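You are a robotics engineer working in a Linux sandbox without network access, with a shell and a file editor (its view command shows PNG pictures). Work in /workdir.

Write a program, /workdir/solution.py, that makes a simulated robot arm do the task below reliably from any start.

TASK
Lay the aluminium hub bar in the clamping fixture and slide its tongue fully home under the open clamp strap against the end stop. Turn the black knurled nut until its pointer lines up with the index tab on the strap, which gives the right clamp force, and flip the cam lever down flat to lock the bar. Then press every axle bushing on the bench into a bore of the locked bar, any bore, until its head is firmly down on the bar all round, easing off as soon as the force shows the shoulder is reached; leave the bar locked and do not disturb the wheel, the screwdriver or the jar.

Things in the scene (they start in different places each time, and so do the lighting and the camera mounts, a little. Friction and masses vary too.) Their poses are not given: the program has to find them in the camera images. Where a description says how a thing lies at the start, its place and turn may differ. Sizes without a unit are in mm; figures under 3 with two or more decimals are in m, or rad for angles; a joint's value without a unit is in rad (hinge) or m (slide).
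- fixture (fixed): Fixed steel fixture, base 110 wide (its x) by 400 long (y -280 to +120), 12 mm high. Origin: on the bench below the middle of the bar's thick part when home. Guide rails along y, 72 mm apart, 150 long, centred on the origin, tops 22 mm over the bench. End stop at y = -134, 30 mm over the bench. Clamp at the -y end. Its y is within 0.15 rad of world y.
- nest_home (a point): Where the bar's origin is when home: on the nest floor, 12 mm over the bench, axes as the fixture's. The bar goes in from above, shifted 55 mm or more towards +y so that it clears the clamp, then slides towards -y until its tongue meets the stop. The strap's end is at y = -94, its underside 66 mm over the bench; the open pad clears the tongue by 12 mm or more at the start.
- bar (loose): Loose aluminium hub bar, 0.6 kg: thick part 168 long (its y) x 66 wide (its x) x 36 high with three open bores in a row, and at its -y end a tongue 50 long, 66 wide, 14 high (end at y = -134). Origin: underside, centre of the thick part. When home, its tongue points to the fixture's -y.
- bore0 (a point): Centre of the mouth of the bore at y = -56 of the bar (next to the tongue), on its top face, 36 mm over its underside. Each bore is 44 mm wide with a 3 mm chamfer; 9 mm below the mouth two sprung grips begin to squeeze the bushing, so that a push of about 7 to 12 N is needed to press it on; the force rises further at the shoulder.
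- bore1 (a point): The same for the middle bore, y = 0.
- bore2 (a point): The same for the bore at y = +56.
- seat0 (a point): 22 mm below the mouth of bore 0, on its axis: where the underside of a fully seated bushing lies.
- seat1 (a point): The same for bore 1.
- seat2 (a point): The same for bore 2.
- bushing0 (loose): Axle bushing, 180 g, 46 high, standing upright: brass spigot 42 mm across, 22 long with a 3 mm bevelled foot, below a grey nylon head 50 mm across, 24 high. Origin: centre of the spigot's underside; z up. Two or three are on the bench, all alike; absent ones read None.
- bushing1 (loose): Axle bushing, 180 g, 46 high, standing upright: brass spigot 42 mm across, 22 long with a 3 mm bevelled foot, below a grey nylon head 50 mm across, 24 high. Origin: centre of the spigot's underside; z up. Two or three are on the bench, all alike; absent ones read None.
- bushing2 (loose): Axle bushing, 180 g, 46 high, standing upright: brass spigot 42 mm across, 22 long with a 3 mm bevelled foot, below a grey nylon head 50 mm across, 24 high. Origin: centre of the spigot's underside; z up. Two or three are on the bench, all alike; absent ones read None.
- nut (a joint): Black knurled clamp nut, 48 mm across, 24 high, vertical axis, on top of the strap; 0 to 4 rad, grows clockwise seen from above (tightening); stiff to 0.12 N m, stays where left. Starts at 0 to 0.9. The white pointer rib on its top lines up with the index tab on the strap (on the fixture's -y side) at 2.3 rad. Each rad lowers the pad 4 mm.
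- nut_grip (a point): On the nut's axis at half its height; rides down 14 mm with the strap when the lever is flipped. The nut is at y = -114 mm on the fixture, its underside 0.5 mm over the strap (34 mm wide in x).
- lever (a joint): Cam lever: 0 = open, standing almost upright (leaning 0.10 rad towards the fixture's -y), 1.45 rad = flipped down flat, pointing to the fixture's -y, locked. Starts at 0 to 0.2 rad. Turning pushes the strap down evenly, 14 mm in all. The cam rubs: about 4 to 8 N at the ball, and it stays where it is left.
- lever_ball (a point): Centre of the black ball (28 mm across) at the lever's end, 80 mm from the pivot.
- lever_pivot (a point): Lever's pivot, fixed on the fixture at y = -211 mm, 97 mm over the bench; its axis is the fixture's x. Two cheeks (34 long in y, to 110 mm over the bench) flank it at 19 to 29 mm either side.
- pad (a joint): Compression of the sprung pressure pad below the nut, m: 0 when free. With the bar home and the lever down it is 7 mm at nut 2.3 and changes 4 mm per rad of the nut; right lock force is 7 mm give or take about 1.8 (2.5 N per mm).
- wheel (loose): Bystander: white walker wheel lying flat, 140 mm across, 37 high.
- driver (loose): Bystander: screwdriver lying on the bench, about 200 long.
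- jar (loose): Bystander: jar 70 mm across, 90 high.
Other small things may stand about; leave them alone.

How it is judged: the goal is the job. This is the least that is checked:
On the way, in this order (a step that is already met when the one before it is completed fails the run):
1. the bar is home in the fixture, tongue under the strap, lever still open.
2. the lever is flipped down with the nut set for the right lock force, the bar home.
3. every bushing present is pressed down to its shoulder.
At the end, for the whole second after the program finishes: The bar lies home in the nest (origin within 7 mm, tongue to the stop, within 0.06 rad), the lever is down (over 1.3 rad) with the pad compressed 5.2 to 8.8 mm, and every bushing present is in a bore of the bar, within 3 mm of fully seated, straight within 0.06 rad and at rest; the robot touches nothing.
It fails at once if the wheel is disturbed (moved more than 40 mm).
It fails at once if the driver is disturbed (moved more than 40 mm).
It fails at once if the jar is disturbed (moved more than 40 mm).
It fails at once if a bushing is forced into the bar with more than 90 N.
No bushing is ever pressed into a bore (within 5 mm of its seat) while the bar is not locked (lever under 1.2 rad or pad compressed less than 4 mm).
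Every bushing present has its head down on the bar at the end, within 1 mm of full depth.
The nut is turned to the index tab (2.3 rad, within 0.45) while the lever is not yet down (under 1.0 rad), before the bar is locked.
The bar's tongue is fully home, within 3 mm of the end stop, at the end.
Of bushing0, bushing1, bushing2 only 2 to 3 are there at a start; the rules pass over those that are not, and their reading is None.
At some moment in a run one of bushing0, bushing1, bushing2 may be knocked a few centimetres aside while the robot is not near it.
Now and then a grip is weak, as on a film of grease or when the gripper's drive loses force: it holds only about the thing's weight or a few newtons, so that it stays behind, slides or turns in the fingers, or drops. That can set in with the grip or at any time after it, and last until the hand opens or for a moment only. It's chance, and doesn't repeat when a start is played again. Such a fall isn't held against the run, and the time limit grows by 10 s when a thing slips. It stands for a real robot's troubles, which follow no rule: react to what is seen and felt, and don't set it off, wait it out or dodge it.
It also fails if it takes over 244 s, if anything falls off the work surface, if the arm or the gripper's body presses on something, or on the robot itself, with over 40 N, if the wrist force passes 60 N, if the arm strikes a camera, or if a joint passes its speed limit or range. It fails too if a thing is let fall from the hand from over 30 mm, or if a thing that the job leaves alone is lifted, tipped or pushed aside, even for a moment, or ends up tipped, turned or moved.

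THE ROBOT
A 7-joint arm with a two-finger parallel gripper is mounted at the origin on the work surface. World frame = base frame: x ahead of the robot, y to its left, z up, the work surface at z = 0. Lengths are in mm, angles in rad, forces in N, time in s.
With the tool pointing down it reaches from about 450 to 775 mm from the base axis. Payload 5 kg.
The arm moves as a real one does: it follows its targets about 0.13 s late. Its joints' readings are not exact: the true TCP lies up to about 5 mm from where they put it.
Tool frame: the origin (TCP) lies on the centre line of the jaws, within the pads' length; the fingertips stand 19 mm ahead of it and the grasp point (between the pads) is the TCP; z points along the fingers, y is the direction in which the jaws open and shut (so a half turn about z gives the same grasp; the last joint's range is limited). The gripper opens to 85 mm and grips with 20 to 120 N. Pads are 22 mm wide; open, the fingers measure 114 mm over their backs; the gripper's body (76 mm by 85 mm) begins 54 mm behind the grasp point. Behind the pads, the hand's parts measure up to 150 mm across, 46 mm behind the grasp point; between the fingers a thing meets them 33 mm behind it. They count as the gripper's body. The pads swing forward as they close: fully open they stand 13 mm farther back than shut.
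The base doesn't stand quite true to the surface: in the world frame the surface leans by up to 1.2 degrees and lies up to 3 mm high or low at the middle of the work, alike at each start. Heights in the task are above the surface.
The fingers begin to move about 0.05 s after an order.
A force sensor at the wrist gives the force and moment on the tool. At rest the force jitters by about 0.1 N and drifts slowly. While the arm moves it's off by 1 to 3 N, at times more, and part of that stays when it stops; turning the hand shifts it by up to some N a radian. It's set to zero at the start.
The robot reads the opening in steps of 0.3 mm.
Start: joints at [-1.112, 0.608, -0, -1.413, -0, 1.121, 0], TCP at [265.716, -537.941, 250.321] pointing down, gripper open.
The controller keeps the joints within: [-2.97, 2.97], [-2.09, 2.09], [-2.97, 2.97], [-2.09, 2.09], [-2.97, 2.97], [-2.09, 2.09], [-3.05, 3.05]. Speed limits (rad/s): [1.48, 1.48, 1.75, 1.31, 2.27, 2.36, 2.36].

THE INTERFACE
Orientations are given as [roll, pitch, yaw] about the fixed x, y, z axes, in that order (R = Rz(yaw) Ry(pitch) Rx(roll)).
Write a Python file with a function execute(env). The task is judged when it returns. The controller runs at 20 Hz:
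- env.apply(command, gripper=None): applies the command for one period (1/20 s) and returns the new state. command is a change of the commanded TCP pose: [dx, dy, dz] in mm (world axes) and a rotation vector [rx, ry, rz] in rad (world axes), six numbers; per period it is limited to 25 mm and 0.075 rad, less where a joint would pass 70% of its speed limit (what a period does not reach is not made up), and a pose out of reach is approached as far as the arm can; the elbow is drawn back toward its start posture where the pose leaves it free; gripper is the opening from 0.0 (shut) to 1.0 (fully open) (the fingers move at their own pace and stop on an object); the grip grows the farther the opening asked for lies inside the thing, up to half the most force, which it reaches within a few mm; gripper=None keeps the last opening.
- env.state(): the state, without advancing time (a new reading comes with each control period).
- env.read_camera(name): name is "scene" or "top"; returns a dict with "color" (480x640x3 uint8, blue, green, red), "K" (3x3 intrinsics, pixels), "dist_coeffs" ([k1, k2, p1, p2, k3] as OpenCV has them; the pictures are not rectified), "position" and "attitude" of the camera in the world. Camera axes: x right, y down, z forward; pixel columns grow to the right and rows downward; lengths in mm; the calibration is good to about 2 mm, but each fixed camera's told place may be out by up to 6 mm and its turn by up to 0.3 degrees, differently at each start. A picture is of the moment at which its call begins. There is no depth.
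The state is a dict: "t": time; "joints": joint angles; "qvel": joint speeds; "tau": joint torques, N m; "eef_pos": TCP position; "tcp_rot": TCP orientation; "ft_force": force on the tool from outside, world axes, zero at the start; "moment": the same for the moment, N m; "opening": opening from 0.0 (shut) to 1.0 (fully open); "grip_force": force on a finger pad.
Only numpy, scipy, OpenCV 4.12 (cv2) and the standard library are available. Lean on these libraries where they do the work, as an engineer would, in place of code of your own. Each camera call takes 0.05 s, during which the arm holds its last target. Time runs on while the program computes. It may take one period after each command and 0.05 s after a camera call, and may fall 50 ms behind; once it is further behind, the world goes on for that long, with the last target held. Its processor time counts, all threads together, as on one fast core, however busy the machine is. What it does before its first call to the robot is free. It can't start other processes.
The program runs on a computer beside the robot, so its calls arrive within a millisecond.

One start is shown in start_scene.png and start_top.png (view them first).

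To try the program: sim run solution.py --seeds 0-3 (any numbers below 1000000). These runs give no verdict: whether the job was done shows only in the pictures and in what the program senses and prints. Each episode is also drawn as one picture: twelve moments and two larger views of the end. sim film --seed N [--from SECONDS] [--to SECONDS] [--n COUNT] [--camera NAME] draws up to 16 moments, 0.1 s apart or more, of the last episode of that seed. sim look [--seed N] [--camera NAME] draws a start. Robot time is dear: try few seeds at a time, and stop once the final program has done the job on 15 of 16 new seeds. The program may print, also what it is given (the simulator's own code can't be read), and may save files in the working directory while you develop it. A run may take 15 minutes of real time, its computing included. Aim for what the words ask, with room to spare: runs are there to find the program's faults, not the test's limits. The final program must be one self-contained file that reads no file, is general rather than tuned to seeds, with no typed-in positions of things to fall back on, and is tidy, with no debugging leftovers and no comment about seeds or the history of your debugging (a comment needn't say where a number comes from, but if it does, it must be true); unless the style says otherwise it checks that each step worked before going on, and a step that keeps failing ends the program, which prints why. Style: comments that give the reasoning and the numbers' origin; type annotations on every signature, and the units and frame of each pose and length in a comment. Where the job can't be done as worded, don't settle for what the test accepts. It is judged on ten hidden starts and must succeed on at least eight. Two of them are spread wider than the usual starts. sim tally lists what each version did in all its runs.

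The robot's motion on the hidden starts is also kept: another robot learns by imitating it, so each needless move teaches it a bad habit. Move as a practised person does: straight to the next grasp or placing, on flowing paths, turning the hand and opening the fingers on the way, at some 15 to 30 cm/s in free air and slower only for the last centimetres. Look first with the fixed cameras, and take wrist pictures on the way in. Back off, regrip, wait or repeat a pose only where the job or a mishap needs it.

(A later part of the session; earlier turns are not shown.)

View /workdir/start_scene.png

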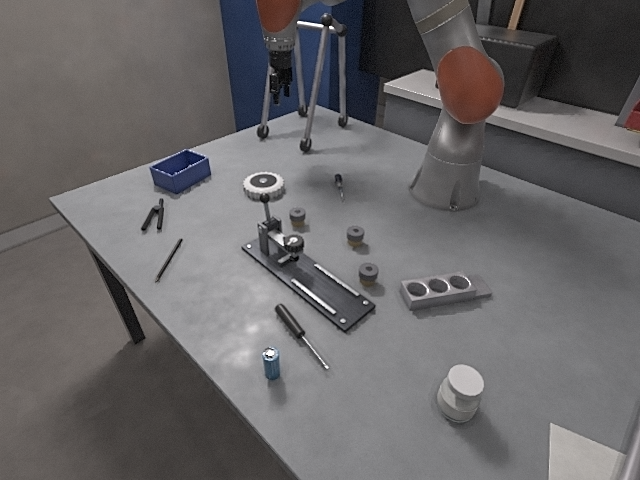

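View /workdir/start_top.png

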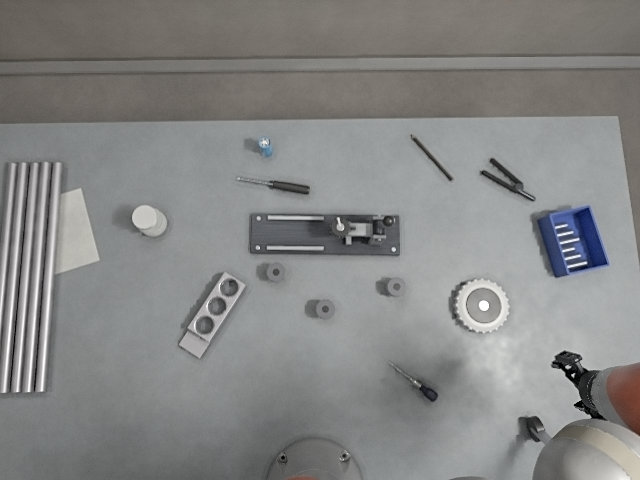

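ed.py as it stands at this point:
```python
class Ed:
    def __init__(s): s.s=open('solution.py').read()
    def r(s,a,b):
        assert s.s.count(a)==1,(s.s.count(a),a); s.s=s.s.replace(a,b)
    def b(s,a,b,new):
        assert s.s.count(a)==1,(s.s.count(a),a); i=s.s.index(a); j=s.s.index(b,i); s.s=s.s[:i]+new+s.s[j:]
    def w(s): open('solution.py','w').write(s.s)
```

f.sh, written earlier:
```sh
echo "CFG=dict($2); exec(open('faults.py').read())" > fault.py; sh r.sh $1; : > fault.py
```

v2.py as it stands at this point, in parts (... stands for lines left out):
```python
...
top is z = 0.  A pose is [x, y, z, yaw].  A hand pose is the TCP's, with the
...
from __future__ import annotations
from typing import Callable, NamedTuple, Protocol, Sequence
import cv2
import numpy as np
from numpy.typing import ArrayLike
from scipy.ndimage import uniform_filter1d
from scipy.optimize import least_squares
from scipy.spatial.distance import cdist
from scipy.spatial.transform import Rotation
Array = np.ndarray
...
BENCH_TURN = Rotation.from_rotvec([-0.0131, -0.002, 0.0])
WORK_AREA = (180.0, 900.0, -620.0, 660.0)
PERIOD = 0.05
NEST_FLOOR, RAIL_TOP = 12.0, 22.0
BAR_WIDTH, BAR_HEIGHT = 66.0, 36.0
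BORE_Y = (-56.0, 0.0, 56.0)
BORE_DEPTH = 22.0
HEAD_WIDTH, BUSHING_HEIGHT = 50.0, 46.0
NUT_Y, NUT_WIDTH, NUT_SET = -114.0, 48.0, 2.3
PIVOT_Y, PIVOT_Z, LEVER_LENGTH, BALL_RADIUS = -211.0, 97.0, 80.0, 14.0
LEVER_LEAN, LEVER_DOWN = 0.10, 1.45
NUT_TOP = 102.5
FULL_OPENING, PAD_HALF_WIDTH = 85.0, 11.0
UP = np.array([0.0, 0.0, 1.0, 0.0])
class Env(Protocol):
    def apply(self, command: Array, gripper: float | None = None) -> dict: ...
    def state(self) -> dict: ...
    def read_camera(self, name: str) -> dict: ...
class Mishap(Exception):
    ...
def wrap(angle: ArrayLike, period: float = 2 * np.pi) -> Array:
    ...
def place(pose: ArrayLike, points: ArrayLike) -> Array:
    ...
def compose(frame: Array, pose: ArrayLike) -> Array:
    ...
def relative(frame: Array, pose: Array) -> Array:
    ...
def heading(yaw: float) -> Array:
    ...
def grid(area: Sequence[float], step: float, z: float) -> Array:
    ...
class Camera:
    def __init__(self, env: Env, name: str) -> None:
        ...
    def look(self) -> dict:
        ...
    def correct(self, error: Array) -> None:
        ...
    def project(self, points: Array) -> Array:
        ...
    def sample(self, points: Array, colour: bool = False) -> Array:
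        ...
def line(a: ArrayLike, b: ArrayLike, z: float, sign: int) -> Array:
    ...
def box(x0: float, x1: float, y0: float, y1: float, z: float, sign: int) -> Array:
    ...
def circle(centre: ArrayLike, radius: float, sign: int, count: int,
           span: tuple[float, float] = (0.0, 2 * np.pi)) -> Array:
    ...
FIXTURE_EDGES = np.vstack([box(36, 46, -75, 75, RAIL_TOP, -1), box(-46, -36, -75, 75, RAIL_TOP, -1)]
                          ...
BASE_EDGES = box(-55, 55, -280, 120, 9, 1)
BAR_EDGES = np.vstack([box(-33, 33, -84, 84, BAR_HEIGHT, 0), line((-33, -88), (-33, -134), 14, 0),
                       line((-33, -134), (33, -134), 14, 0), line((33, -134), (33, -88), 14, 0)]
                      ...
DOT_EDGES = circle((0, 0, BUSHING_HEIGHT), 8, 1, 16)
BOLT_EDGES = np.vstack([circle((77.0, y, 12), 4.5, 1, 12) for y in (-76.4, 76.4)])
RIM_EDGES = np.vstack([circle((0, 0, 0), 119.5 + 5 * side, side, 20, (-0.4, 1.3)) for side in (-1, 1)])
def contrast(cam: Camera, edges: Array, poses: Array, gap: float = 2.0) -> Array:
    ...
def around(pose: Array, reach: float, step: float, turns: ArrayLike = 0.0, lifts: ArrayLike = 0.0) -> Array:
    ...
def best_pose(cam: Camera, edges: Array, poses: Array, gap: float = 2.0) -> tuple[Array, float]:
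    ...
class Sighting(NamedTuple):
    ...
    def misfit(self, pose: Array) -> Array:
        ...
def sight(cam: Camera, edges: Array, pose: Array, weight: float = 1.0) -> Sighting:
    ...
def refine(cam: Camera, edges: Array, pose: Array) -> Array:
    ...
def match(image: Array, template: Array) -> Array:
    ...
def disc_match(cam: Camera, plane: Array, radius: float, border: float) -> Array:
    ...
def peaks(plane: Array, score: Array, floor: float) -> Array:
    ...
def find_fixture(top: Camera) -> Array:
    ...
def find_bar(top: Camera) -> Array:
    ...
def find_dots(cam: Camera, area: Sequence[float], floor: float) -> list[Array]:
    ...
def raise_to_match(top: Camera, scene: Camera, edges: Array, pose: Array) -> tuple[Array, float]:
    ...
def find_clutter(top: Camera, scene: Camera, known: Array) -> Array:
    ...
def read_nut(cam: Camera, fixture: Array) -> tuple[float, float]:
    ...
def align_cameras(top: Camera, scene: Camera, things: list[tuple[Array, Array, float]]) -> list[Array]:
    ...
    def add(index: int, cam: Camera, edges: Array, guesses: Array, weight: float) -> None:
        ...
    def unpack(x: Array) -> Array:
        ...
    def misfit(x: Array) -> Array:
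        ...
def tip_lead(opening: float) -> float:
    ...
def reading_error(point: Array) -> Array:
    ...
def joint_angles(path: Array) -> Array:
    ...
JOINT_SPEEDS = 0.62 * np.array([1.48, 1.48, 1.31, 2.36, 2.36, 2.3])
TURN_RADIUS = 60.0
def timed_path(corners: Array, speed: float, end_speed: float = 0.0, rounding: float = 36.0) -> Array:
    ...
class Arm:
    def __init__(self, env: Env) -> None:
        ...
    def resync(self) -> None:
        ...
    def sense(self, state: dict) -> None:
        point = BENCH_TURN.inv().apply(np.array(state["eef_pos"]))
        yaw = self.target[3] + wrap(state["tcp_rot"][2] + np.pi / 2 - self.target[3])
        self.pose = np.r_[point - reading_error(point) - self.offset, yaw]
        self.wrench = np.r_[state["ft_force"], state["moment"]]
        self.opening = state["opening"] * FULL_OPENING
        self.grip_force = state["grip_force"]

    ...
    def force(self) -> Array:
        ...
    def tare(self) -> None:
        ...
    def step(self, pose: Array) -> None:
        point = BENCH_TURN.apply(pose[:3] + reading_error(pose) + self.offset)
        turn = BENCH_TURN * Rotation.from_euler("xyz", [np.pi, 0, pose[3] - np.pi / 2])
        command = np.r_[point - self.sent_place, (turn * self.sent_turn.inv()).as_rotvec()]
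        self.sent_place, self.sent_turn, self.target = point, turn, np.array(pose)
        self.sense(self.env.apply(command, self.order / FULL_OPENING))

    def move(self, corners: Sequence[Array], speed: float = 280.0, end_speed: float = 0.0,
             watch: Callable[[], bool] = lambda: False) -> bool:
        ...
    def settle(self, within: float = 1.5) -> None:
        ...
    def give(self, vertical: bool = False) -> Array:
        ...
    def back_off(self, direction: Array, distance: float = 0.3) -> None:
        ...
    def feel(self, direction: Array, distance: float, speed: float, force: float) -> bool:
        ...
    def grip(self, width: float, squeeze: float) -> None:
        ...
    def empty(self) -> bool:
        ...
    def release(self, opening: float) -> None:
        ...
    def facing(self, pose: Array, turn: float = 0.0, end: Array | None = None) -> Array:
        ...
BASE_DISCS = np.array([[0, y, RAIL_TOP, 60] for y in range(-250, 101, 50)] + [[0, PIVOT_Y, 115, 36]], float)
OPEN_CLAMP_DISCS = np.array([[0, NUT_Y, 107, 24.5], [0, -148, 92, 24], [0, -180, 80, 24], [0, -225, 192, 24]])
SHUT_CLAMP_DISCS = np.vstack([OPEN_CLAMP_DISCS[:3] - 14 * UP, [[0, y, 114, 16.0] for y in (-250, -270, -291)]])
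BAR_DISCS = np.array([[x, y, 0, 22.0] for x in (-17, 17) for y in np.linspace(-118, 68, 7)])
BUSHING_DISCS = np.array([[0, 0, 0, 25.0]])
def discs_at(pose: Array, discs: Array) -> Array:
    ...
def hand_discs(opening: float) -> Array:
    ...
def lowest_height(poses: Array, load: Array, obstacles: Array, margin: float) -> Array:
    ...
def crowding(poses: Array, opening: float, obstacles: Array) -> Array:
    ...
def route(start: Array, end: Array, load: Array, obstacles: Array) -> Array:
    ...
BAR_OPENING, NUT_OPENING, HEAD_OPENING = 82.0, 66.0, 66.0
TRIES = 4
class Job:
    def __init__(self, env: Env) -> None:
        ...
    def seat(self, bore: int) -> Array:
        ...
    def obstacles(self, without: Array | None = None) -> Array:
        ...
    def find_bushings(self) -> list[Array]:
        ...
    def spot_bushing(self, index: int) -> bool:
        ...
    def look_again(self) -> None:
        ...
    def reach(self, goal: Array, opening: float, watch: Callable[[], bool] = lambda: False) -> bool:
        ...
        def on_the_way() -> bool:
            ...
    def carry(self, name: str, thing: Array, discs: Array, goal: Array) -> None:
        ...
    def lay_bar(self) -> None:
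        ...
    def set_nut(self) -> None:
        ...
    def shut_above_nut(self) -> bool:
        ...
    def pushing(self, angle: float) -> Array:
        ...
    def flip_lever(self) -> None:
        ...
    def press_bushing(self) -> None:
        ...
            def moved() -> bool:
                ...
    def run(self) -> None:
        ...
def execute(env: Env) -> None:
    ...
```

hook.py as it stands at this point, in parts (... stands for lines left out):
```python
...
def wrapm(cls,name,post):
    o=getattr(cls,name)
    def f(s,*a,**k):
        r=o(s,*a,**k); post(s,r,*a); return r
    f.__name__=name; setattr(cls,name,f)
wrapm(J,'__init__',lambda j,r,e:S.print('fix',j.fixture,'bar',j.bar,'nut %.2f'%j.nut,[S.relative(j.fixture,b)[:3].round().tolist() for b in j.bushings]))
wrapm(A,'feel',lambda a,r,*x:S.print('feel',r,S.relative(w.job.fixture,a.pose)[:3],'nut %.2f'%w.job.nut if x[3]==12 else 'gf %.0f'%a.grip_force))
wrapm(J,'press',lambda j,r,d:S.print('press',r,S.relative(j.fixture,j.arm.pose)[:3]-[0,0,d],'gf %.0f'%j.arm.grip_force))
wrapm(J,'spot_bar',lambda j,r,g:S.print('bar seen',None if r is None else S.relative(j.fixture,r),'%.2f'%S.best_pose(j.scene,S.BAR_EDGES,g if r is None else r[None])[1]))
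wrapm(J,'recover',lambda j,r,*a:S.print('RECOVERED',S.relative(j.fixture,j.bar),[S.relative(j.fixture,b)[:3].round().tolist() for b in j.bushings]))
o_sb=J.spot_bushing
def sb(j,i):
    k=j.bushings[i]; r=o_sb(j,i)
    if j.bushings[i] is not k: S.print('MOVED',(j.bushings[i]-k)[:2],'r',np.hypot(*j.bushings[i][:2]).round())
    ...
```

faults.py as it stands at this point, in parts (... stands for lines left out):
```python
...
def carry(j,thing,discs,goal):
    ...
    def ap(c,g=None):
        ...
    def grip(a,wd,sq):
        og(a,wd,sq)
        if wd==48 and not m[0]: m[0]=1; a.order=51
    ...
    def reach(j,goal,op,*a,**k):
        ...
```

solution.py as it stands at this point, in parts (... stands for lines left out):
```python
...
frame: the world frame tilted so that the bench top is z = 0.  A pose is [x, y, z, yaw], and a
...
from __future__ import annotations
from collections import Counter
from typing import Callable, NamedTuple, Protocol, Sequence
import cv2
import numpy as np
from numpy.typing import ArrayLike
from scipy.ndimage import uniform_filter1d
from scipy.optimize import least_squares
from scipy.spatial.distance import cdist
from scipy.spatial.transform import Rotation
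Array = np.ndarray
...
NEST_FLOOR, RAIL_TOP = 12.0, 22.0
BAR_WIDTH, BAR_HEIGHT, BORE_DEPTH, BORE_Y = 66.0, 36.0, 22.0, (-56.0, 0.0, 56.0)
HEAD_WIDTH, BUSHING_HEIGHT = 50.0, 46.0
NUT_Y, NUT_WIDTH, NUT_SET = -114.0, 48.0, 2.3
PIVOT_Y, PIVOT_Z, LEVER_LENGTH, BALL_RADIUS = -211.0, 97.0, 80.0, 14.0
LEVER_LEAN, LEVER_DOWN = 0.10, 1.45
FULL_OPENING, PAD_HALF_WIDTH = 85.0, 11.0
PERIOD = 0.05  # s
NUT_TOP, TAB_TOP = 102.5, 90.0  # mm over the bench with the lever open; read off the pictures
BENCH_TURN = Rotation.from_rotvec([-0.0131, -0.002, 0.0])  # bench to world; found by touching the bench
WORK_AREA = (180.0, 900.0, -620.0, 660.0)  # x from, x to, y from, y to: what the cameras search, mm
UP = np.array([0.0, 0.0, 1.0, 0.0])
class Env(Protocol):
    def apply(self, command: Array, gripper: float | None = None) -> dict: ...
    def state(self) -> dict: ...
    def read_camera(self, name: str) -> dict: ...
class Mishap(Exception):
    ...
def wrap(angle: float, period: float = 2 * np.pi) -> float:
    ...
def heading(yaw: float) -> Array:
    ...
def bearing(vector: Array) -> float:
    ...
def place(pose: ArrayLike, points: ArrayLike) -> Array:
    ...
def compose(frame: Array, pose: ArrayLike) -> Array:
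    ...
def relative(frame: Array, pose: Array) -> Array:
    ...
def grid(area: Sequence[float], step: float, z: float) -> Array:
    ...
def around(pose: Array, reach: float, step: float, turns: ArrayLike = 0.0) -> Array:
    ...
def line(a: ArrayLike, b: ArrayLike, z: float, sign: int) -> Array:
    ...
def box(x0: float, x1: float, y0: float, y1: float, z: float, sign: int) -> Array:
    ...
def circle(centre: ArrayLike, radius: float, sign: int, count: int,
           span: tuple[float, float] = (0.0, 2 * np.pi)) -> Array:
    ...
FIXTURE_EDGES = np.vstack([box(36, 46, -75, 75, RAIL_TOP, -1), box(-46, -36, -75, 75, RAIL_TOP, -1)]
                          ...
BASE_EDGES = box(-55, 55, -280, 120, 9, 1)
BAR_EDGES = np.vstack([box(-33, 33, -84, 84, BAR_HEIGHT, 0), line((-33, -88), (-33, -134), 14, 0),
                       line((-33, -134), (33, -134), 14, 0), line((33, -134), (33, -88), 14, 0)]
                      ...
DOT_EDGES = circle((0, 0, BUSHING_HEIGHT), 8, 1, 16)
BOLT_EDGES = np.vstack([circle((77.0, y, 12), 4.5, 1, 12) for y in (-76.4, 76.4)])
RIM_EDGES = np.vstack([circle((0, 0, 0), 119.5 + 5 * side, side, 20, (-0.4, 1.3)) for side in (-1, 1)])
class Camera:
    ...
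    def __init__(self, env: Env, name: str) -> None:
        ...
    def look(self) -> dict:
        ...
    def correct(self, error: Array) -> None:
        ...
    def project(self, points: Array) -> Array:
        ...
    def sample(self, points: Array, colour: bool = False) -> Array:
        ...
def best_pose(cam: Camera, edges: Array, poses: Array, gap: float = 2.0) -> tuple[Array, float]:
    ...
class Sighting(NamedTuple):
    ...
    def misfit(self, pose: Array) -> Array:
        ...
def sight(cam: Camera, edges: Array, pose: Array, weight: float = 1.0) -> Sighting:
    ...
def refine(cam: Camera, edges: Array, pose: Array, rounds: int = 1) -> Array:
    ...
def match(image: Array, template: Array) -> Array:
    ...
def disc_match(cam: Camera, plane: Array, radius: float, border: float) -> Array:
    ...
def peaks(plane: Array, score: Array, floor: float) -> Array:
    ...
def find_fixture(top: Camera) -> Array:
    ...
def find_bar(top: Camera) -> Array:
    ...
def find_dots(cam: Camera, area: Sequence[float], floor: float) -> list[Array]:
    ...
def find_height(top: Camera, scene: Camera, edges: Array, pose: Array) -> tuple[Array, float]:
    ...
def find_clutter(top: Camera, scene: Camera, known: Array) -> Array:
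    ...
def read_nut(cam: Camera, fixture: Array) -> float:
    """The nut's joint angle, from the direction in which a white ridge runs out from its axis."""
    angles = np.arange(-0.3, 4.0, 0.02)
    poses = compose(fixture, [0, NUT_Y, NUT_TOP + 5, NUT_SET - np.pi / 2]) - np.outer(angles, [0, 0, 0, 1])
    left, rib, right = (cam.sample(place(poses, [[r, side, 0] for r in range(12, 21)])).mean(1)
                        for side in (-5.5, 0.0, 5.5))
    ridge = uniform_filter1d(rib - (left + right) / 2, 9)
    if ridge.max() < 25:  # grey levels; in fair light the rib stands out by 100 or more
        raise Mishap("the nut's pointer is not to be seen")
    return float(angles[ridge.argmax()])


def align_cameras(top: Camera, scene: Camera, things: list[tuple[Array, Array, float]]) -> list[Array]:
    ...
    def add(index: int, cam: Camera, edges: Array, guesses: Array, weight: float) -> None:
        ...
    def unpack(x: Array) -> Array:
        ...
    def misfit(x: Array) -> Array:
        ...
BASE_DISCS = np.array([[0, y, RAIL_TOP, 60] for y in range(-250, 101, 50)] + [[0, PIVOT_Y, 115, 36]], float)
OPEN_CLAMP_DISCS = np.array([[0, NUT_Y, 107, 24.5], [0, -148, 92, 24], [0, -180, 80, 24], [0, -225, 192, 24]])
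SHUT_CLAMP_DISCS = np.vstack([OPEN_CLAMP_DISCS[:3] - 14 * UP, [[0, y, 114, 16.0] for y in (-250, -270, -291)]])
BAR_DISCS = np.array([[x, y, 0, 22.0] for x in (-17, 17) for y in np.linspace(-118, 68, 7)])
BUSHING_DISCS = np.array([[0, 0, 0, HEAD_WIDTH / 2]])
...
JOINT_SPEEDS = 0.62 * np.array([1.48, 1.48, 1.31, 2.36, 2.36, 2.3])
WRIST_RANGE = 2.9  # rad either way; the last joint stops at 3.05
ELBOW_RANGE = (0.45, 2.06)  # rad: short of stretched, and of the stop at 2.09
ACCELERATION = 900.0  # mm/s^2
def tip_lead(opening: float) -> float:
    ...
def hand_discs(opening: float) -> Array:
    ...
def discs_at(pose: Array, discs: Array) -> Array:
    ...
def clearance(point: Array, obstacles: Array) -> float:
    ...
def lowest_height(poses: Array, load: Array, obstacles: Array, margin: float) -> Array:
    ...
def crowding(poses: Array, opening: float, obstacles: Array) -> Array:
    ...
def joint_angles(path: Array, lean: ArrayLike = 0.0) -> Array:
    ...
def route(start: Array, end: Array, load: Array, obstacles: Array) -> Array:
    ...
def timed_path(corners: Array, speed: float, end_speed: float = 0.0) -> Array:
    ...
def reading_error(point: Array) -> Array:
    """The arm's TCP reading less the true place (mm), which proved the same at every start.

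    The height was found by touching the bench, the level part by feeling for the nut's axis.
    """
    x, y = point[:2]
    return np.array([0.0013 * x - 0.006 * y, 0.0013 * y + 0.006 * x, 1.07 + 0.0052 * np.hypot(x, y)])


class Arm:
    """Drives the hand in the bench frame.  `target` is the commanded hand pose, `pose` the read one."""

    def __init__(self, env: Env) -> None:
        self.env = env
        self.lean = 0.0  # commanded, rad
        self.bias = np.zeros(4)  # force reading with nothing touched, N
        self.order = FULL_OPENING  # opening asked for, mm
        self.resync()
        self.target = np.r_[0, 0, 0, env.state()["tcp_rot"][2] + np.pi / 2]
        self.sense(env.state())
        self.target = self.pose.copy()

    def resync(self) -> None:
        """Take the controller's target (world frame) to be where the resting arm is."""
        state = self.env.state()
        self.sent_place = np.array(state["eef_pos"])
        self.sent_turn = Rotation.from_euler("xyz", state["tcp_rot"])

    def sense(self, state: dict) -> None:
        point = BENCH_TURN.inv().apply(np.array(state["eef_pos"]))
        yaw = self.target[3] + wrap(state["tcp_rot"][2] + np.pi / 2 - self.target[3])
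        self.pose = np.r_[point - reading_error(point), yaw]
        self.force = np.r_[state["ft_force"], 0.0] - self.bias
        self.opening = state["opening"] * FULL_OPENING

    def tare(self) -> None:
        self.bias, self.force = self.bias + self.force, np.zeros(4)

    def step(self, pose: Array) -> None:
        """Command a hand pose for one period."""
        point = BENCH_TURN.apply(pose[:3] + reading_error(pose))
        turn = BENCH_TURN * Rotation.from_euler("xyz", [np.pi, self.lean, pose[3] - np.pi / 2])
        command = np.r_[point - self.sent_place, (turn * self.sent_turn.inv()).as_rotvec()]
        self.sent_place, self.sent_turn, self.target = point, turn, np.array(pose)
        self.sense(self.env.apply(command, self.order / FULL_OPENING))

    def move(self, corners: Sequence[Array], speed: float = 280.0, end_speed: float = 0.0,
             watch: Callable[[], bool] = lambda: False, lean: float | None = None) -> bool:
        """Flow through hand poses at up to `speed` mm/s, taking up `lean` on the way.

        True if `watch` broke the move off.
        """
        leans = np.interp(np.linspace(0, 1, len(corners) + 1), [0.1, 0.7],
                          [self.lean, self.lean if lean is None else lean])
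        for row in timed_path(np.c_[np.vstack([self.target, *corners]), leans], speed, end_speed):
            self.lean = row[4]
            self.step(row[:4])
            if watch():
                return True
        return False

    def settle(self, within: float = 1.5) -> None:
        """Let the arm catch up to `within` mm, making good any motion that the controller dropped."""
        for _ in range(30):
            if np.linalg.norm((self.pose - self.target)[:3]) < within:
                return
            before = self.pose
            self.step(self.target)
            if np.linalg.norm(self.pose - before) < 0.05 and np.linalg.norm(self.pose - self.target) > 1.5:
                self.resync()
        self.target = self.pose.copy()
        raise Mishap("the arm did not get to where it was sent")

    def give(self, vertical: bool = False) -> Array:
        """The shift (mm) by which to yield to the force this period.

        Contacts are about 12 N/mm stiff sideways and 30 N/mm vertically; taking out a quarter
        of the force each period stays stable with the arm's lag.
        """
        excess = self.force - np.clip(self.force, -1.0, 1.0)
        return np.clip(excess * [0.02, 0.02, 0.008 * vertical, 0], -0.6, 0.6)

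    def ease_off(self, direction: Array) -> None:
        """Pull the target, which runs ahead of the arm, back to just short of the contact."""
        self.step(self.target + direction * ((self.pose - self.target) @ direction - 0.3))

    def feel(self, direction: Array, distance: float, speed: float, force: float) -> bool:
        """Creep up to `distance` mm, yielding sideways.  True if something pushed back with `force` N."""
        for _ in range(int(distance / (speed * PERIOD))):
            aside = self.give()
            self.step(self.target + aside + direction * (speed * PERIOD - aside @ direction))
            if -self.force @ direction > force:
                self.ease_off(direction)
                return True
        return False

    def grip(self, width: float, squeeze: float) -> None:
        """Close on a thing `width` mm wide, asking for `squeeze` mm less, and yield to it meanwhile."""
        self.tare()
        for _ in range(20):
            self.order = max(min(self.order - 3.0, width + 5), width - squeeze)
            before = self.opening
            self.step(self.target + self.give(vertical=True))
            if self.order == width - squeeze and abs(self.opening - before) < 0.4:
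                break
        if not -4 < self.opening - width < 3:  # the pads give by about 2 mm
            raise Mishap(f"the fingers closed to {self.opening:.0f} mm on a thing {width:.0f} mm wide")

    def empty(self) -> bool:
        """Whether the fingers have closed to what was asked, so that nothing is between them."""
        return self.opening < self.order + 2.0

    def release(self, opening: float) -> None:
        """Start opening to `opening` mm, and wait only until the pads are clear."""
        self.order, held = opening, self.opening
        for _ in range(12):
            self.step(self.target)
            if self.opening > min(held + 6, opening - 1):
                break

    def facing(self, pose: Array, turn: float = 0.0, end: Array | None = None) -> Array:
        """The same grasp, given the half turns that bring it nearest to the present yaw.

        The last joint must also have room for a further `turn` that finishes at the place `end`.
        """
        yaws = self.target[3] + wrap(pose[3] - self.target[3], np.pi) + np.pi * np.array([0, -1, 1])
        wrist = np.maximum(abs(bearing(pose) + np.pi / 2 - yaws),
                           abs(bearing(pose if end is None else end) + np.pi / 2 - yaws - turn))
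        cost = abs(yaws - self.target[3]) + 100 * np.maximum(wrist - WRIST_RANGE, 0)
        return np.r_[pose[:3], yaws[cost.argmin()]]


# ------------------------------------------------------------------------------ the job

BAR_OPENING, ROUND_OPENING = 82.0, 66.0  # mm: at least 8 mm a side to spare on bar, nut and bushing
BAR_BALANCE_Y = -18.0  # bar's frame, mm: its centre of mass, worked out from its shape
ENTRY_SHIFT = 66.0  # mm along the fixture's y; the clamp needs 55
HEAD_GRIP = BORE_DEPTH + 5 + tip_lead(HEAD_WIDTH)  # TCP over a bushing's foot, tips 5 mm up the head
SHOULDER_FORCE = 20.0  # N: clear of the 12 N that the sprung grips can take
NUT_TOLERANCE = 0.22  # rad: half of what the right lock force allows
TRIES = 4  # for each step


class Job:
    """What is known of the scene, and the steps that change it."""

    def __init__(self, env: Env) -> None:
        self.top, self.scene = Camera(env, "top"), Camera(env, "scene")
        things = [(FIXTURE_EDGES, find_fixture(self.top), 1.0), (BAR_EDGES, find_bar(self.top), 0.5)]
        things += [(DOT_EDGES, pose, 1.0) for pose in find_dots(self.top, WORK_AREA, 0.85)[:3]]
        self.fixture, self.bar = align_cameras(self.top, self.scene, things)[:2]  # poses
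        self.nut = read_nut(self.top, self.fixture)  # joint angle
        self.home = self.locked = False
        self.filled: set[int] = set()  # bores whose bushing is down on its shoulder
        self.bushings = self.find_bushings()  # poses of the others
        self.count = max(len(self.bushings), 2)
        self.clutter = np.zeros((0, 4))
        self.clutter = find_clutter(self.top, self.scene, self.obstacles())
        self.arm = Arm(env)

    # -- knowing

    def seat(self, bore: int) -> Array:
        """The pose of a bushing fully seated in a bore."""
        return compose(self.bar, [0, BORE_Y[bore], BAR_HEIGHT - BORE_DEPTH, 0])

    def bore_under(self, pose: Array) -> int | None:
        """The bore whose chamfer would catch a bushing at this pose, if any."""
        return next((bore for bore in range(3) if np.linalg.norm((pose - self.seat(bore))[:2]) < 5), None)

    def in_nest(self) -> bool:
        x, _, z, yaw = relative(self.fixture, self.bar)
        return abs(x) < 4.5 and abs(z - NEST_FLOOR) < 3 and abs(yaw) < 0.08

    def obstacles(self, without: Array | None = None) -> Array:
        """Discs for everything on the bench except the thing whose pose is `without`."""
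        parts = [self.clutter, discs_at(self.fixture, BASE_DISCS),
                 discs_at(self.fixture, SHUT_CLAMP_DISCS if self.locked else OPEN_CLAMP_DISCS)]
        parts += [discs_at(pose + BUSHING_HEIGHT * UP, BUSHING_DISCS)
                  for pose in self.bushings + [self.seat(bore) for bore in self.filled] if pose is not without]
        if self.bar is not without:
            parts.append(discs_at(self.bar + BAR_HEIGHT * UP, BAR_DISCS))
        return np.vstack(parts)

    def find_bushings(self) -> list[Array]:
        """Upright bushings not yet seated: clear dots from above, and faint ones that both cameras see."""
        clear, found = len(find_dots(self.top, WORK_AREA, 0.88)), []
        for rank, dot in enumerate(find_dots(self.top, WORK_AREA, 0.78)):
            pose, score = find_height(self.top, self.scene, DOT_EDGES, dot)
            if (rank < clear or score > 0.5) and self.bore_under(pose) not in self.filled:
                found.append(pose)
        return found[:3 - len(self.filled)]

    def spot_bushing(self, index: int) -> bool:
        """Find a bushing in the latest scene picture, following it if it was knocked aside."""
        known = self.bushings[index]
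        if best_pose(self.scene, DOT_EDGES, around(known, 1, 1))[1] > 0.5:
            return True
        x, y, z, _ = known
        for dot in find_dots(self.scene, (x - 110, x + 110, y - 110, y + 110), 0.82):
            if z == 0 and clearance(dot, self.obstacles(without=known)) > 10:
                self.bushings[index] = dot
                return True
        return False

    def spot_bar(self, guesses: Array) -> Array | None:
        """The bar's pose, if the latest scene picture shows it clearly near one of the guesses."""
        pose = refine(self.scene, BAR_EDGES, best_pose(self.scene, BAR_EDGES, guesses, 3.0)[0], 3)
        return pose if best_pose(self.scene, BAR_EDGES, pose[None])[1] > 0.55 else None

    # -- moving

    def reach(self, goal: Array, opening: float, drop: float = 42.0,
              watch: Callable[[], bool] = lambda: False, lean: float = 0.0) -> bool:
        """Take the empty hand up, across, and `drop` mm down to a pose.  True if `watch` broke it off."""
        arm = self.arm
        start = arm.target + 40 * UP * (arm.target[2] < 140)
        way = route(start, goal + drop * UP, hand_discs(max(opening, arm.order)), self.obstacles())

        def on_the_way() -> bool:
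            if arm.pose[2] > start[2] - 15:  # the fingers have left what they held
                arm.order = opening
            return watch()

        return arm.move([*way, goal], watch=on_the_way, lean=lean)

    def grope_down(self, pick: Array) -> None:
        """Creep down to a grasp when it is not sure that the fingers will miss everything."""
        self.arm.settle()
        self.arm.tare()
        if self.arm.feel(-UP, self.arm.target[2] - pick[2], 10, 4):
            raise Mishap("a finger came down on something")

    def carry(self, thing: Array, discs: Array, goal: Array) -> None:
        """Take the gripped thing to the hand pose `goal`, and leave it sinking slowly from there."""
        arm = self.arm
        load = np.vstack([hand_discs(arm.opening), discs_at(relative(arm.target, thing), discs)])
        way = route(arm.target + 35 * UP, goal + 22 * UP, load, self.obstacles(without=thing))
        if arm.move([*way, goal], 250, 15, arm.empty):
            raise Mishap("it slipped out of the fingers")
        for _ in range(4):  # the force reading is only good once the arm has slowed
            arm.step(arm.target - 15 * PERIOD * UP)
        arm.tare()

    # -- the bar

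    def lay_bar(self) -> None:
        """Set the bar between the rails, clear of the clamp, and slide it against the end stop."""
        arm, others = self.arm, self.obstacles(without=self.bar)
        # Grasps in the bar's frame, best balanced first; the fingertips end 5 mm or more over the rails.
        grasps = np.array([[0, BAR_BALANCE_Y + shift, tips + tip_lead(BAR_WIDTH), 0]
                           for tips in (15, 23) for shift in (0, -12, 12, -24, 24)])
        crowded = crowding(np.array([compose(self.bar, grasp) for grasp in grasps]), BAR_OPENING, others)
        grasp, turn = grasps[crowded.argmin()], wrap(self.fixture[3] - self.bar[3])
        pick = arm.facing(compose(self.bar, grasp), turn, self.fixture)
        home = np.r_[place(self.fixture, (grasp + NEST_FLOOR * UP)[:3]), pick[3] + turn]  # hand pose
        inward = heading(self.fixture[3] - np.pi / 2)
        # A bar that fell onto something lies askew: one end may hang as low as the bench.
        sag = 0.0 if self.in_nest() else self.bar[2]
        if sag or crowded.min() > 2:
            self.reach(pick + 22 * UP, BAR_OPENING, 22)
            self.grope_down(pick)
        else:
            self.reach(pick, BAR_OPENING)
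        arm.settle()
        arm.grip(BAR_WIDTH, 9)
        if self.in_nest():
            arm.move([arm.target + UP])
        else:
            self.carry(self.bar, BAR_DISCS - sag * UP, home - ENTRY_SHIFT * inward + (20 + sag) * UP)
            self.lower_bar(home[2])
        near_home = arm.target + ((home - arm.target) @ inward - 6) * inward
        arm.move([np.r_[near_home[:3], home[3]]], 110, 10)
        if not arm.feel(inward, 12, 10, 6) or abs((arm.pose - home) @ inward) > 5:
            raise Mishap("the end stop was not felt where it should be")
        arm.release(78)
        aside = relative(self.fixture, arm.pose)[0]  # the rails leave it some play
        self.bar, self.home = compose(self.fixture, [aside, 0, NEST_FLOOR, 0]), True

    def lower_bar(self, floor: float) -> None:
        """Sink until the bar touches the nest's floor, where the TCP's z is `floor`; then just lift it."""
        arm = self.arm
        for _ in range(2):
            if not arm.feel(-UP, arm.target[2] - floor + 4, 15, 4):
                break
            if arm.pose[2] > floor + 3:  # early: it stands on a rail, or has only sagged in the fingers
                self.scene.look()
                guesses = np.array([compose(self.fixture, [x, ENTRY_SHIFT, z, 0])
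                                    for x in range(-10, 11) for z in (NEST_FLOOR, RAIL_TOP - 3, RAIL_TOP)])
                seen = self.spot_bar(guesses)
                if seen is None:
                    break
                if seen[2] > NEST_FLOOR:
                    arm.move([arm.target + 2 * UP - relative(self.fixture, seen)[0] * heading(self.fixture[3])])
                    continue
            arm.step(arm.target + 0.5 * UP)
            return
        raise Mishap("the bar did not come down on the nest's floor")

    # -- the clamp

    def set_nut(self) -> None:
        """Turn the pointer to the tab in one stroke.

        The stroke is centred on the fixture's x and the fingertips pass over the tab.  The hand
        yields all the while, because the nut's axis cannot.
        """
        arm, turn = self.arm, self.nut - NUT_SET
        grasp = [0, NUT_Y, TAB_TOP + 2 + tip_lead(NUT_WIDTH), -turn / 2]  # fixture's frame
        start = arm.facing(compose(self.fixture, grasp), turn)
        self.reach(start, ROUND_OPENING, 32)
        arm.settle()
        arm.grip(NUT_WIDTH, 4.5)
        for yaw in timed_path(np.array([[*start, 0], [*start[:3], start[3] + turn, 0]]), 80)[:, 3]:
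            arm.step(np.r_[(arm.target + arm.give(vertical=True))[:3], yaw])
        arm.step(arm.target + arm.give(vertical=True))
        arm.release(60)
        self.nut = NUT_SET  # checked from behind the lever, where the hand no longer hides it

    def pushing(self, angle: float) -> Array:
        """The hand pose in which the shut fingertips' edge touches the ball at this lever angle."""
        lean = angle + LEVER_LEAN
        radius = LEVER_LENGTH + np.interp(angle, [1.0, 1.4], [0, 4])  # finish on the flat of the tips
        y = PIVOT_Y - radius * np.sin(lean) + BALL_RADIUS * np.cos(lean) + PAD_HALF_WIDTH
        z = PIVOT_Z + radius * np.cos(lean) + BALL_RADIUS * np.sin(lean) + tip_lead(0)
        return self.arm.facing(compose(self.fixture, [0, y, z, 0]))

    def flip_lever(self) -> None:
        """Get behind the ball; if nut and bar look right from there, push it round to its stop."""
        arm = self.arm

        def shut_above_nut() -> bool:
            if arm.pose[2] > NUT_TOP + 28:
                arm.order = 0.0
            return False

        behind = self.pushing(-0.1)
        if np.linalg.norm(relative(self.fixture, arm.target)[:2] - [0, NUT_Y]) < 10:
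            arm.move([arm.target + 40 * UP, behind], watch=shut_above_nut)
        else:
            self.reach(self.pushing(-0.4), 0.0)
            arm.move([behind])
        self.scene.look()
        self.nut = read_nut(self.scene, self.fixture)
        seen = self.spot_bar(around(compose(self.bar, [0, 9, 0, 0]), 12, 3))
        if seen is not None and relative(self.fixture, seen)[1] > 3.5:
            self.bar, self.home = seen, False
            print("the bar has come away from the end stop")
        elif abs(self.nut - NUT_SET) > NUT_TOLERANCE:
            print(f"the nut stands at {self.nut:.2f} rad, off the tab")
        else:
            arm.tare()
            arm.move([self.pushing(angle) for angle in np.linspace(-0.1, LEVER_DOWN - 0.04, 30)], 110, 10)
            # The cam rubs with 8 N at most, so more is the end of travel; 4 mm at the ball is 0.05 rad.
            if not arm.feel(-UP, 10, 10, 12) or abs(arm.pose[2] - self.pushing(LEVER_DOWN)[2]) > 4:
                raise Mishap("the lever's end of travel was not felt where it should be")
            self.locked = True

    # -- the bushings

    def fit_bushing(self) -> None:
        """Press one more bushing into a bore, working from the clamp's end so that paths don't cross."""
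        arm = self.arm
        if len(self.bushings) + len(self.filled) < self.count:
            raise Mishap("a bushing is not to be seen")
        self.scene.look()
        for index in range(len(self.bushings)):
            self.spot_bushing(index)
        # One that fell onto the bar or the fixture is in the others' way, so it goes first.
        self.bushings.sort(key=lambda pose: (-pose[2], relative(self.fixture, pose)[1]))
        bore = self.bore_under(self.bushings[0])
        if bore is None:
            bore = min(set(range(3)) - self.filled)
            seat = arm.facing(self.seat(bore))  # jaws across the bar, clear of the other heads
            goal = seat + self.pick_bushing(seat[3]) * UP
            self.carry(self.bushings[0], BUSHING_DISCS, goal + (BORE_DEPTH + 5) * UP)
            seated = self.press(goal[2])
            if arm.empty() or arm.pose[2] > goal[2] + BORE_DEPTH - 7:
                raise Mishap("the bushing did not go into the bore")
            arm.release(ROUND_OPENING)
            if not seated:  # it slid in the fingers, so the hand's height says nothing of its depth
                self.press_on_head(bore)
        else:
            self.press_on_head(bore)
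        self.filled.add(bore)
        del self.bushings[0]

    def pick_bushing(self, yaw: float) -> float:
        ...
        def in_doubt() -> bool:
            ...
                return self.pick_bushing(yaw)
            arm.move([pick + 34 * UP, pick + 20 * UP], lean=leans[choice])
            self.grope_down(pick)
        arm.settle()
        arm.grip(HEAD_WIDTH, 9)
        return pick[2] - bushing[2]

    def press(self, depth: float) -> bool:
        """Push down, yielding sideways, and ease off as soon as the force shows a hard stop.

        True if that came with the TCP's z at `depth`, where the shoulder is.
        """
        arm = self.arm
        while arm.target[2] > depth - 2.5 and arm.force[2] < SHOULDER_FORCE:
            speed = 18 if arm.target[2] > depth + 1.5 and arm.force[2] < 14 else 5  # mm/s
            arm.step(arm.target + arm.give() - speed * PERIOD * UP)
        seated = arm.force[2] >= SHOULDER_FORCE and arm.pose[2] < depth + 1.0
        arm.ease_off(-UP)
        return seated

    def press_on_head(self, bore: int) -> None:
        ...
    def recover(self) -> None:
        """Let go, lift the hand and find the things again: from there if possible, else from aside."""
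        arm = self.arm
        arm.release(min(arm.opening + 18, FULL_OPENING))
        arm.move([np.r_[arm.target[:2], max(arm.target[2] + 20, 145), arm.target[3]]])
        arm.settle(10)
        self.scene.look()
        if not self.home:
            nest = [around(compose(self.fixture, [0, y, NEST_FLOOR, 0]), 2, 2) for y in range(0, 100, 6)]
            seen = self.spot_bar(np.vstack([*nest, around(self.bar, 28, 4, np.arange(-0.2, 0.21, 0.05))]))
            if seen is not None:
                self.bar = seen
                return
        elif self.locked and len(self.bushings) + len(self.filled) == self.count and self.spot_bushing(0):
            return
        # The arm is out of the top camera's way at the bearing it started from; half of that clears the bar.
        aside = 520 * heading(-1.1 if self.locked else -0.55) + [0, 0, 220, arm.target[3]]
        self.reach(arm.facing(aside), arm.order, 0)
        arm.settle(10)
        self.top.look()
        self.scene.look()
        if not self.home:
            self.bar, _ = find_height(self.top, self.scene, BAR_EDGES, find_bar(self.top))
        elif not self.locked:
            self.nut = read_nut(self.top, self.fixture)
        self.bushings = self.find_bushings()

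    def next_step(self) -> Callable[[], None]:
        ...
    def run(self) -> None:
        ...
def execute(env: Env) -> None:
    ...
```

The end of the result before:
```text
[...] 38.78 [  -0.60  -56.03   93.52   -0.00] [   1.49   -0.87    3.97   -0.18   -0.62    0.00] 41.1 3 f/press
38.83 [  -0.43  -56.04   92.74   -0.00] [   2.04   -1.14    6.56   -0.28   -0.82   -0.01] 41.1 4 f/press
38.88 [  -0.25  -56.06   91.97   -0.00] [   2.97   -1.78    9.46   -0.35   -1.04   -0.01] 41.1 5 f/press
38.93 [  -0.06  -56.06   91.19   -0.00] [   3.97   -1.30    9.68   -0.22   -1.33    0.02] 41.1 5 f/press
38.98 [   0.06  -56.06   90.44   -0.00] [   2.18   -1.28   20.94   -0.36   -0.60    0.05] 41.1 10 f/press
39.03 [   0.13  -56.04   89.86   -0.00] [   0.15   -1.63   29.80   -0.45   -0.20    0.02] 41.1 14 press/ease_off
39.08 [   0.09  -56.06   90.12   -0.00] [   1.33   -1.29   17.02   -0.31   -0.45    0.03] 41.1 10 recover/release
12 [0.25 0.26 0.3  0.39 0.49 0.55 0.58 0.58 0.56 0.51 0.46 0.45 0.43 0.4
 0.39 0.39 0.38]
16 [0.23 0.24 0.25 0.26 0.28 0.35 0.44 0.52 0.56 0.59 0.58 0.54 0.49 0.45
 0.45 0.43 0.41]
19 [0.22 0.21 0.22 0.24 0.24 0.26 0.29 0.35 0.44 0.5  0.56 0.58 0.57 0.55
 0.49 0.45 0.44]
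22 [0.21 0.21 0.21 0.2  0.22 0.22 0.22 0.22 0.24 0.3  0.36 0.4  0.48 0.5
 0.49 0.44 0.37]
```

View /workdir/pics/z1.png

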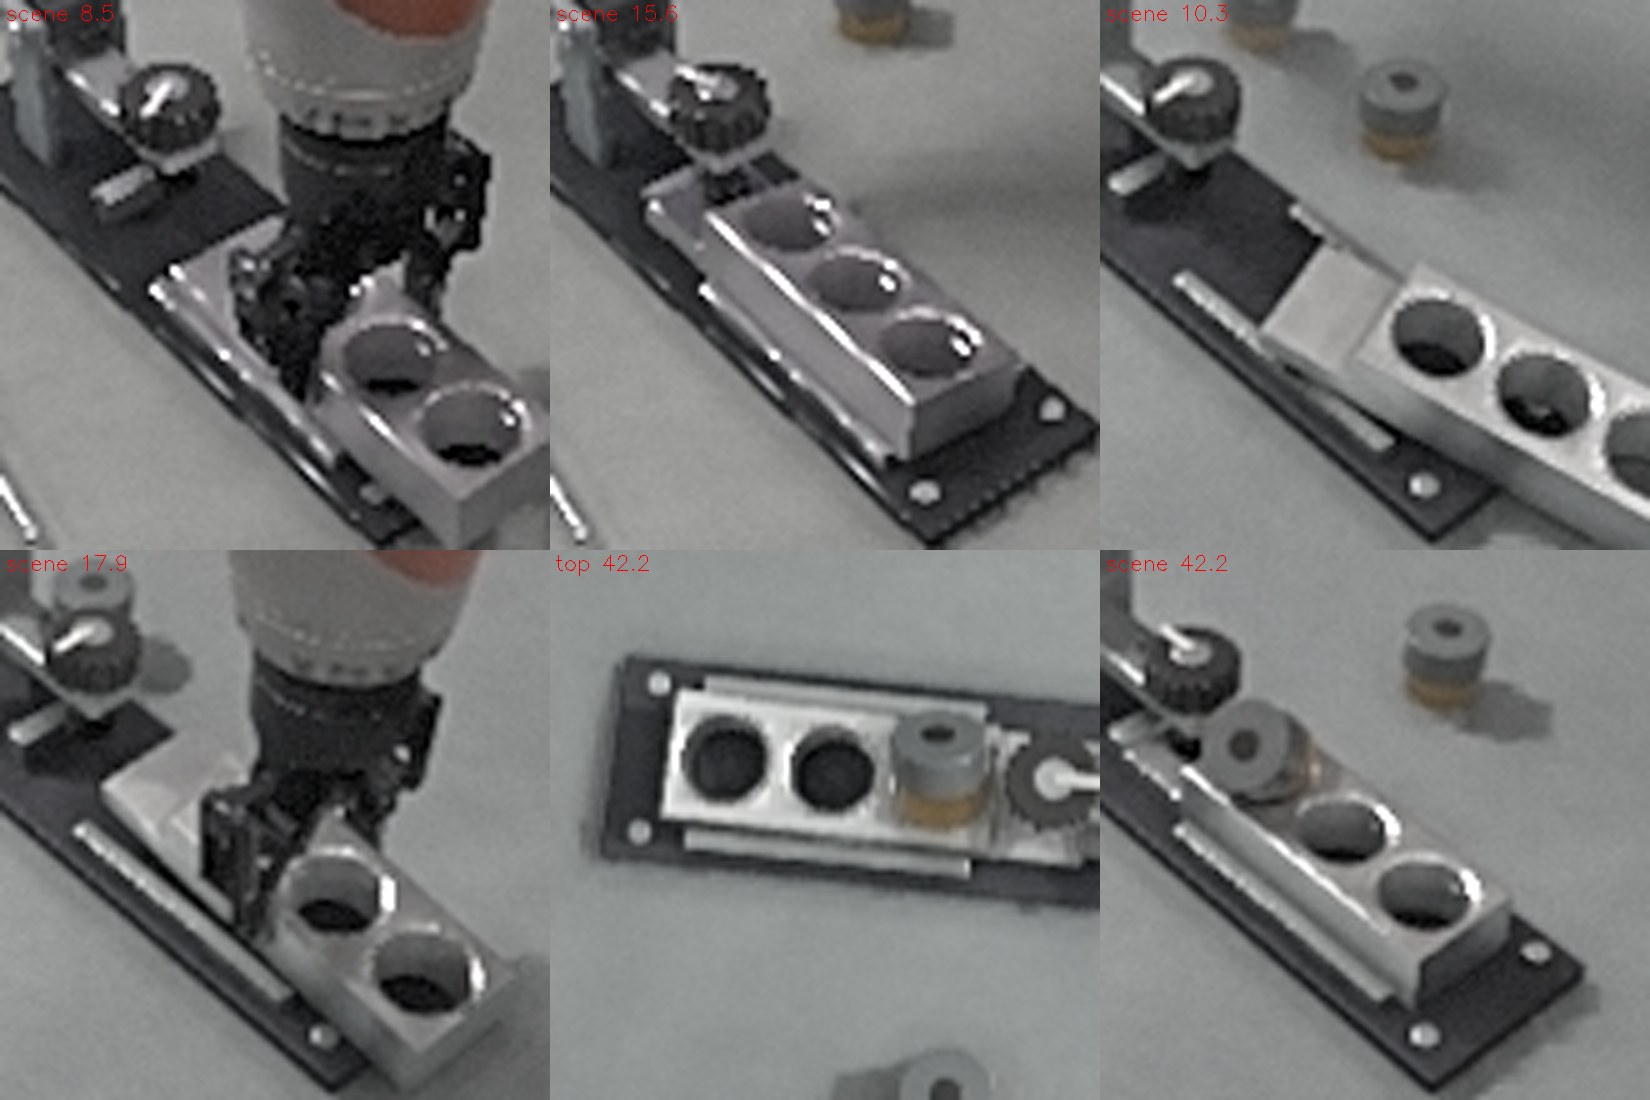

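```bash
cd /workdir; python3 - <<'E'
from ed import Ed
e=Ed()
e.r("ridge.max() < 25:","ridge.max() < 50:")
e.r("        self.lean = 0.0  # commanded, rad\n","        self.lean = 0.0  # commanded, rad\n        self.offset = np.zeros(3)  # further reading error, if the run shows one, mm\n")
e.r("point - reading_error(point), yaw]","point - reading_error(point) - self.offset, yaw]")
e.r("reading_error(pose))","reading_error(pose) + self.offset)")
e.r('''back to just short of the contact."""
        self.step(self.target + direction * ((self.pose - self.target) @ direction - 0.3))''','''back to where the contact began."""
        pressed = 0.15 - 0.02 * self.force @ direction  # mm
        self.step(self.target + direction * ((self.pose - self.target) @ direction - pressed))''')
e.b("    def grip(","            before = self.opening",'''    def grip(self, width: float, squeeze: float, pace: float = 3.0) -> None:
        """Close on a thing `width` mm wide, asking for `squeeze` mm less, and yield to it meanwhile.

        The last part goes at `pace` mm a period, and waits while one finger alone is pushing.
        """
        self.tare()
        self.order = width + 10
        for _ in range(40):
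            if np.linalg.norm(self.force[:2]) < 12:
                self.order = max(self.order - pace, width - squeeze)
''')
e.r("pace: float = 3.0","pace: float = 5.0")
e.r("arm.grip(NUT_WIDTH, 4.5)","arm.grip(NUT_WIDTH, 4.5, 2.0)")
e.r('''        self.home = self.locked = False
''','''        self.home = self.locked = False
        self.checked = False  # the pointer was seen on the tab since the nut was last turned
''')
e.r('''    def spot_bar(''','''    def track_bushings(self) -> None:
        self.scene.look()
        for index in range(len(self.bushings)):
            self.spot_bushing(index)

    def spot_bar(''')
e.r('''        self.scene.look()
        for index in range(len(self.bushings)):
            self.spot_bushing(index)
        # One''','''        self.track_bushings()
        # One''')
e.b("        way = route(arm.target + 35","    # -- the bar",'''        clear = arm.target + (BUSHING_HEIGHT + 8) * UP  # over any bushing that was knocked into the way
        way = route(clear, goal + 22 * UP, load, self.obstacles(without=thing))
        # The last 3 mm are slow, because the force reading is only good once the arm has slowed.
        if arm.move([*way, goal], 250, 15, arm.empty) or arm.move([goal - 3 * UP], 15, 15, arm.empty):
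            raise Mishap("it slipped out of the fingers")
        arm.tare()

''')
e.r('''        if sag or crowded.min() > 2:
            self.reach(pick + 22 * UP, BAR_OPENING, 22)
            self.grope_down(pick)
        else:
            self.reach(pick, BAR_OPENING)
''','''        looked = False

        def blocked() -> bool:
            """Look once on the way in: a bushing may have been knocked to where a finger goes."""
            nonlocal looked
            if looked or np.linalg.norm((arm.pose - pick)[:3]) > 110:
                return False
            looked = True
            self.track_bushings()
            return crowding(pick[None], BAR_OPENING, self.obstacles(without=self.bar))[0] > crowded.min()

        if sag or crowded.min() > 2:
            self.reach(pick + 28 * UP, BAR_OPENING, 20)
            self.grope_down(pick)
        elif self.reach(pick, BAR_OPENING, watch=blocked):
            return self.lay_bar()
''')
e.b("        for _ in range(2):\n            if not arm.feel","    # -- the clamp",'''        landed = arm.feel(-UP, arm.target[2] - floor + 4, 15, 4)
        across, start = heading(self.fixture[3]), arm.target
        for shift in (5.0, -10.0):  # mm; stopped at the rails' height, it feels for the gap either side
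            if abs(arm.pose[2] - floor - (RAIL_TOP - NEST_FLOOR)) > 2:
                break
            arm.step(arm.target + UP)
            if arm.feel(np.sign(shift) * across, abs(shift), 15, 6):
                break  # a rail's flank: it is in the gap after all, hanging low in the fingers
            landed = arm.feel(-UP, arm.target[2] - floor + 4, 15, 4)
            if arm.pose[2] < floor + 4:  # the arm reads off by that much, in the later steps too
                error = (arm.target - start) @ across * across
                arm.offset, arm.target = arm.offset + error[:3], arm.target - error
        # Hanging lower than this it may be tipped enough for the tongue to strike the clamp's pad.
        if not landed or arm.pose[2] > floor + 4:
            raise Mishap("the bar did not come down flat on the nest's floor")
        arm.step(arm.target + 0.4 * UP)

''')
e.r("        self.nut = NUT_SET  # checked from behind the lever, where the hand no longer hides it\n","        self.nut, self.checked = NUT_SET, False  # the hand hides it until it is behind the lever\n")
e.b("        self.scene.look()\n        self.nut = read_nut(self.scene","    # -- the bushings",'''        if not self.checked and not self.ready_to_lock():
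            return
        arm.tare()
        arm.move([self.pushing(angle) for angle in np.linspace(-0.1, LEVER_DOWN - 0.04, 30)], 110, 10)
        # The cam rubs with 8 N at most, so more is the end of travel; 4 mm at the ball is 0.05 rad.
        if not arm.feel(-UP, 10, 10, 12) or abs(arm.pose[2] - self.pushing(LEVER_DOWN)[2]) > 4:
            raise Mishap("the lever's end of travel was not felt where it should be")
        self.locked = True

    def ready_to_lock(self) -> bool:
        """Look whether the pointer is on the tab and the bar still home, and note what needs redoing."""
        self.scene.look()
        self.nut = read_nut(self.scene, self.fixture)
        seen = self.spot_bar(around(compose(self.bar, [0, 9, 0, 0]), 12, 3))
        if seen is not None and relative(self.fixture, seen)[1] > 3.5:  # home reads as about 1 mm
            self.bar, self.home = seen, False
            print("the bar has come away from the end stop")
        elif abs(self.nut - NUT_SET) > NUT_TOLERANCE:
            print(f"the nut stands at {self.nut:.2f} rad, off the tab")
        else:
            self.checked = True
        return self.checked

''')
e.r("seated = self.press(goal[2])","seated = self.press(goal[2], arm.empty)")
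e.r("def press(self, depth: float) -> bool:","def press(self, depth: float, lost: Callable[[], bool] = lambda: False) -> bool:")
e.r("and arm.force[2] < SHOULDER_FORCE:","and arm.force[2] < SHOULDER_FORCE and not lost():")
e.r("speed = 18 if","speed = 15 if")
e.r("heading(-1.1 if self.locked else -0.55)","heading(-1.1 if self.home else -0.55)")
e.r('''        elif not self.locked:
            self.nut = read_nut(self.top, self.fixture)
        self.bushings = self.find_bushings()
''','''        elif not self.checked:
            self.nut = read_nut(self.top, self.fixture)
            self.checked = abs(self.nut - NUT_SET) <= NUT_TOLERANCE
        else:
            self.bushings = self.find_bushings()
            self.count = max(self.count, len(self.bushings) + len(self.filled))
            if len(self.bushings) + len(self.filled) < self.count:
                raise Mishap("a bushing is nowhere to be seen upright; it may have tipped over")
''')
e.w()
s=open('hook.py').read().replace("lambda j,r,d:","lambda j,r,d,*a:");open('hook.py','w').write(s)
s=open('faults.py').read().replace("wd,sq","wd,*sq").replace("a.order=51","a.order=57").replace("if k[0]<5","if k[0]<4");open('faults.py','w').write(s)
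E
sh f.sh 15 "xerr=5,nut=1,yerr=-4,lean=1.7"; sh f.sh 9 "drops={1:200,3:150,5:80,7:15}"
```

```text
seed 15: ran (39.08 s, 0.33 s of it while the program computed)
  {'wrist_N': 29.9, 'joint_speed': 0.55}
     0.00 fix [655.11 -22.32   0.    -0.14] bar [369.82 375.9    0.     0.69] nut 0.14 [[-137.0, 183.0, 0.0], [-181.0, -215.0, 0.0]]
     8.62 feel True [ 0.22 47.99 49.42] gf 70
     8.97 feel False [ 2.56 47.93 50.71] gf 68
     9.22 feel True [ 4.75 48.   49.47] gf 71
     9.93 feel False [-3.65 47.92 50.79] gf 68
    10.88 feel True [-4.94 48.   39.49] gf 73
    12.82 feel True [ -0.2 -22.   40.5] gf 68
    18.07 bar seen [-0.77  1.3  12.   -0.01] 0.76
    18.07 the nut stands at 0.08 rad, off the tab
    23.02 bar seen [-0.72  1.32 12.   -0.01] 0.76
    25.02 feel True [   0.32 -282.45  130.14] nut 2.42
    31.12 press True [ -0.06 -58.2    0.5 ] gf 64
    31.27 MOVED [ 60.22 -34.53] r 621.0
    37.08 press True [ 0.03 -2.07  0.39] gf 65
    37.77 done: bar locked, 2 bushings seated
seed 15 drawn, picture: /workdir/pics/film_47_15.png
seed 9: ran (33.78 s, 0.33 s of it while the program computed)
  {'wrist_N': 22.51, 'joint_speed': 0.56}
     0.00 fix [573.41  94.59   0.     0.08] bar [402.16 383.12   0.     2.51] nut 0.04 [[-118.0, -25.0, 0.0], [-152.0, -298.0, 0.0], [-116.0, 66.0, 0.0]]
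     6.18 DROP at [-86.99 218.99  81.09   1.56]
     6.48 lay bar: it slipped out of the fingers
     7.18 bar seen None 0.24
     9.43 RECOVERED [-92.82 181.05   0.     1.35] [[-118.0, -25.0, 0.0], [-152.0, -298.0, 0.0], [-116.0, 66.0, 0.0]]
    15.18 feel True [ 0.2  47.99 46.43] gf 83
    15.18 lay bar: the bar did not come down flat on the nest's floor
    15.98 bar seen [ 0.21 65.22 12.    0.  ] 0.70
    15.98 RECOVERED [ 0.21 65.22 12.    0.  ] [[-118.0, -25.0, 0.0], [-152.0, -298.0, 0.0], [-116.0, 66.0, 0.0]]
    18.63 feel True [  0.12 -17.31  40.22] gf 68
    24.13 bar seen [-0.13  1.26 12.    0.  ] 0.65
    26.08 feel True [   0.32 -282.56  130.44] nut 2.30
    29.23 DROP at [ -78.37 -181.52  138.46    0.  ]
    29.53 fit bushing: it slipped out of the fingers
    32.38 stopped: a bushing is nowhere to be seen upright; it may have tipped over
seed 9 drawn, picture: /workdir/pics/film_48_9.png
```

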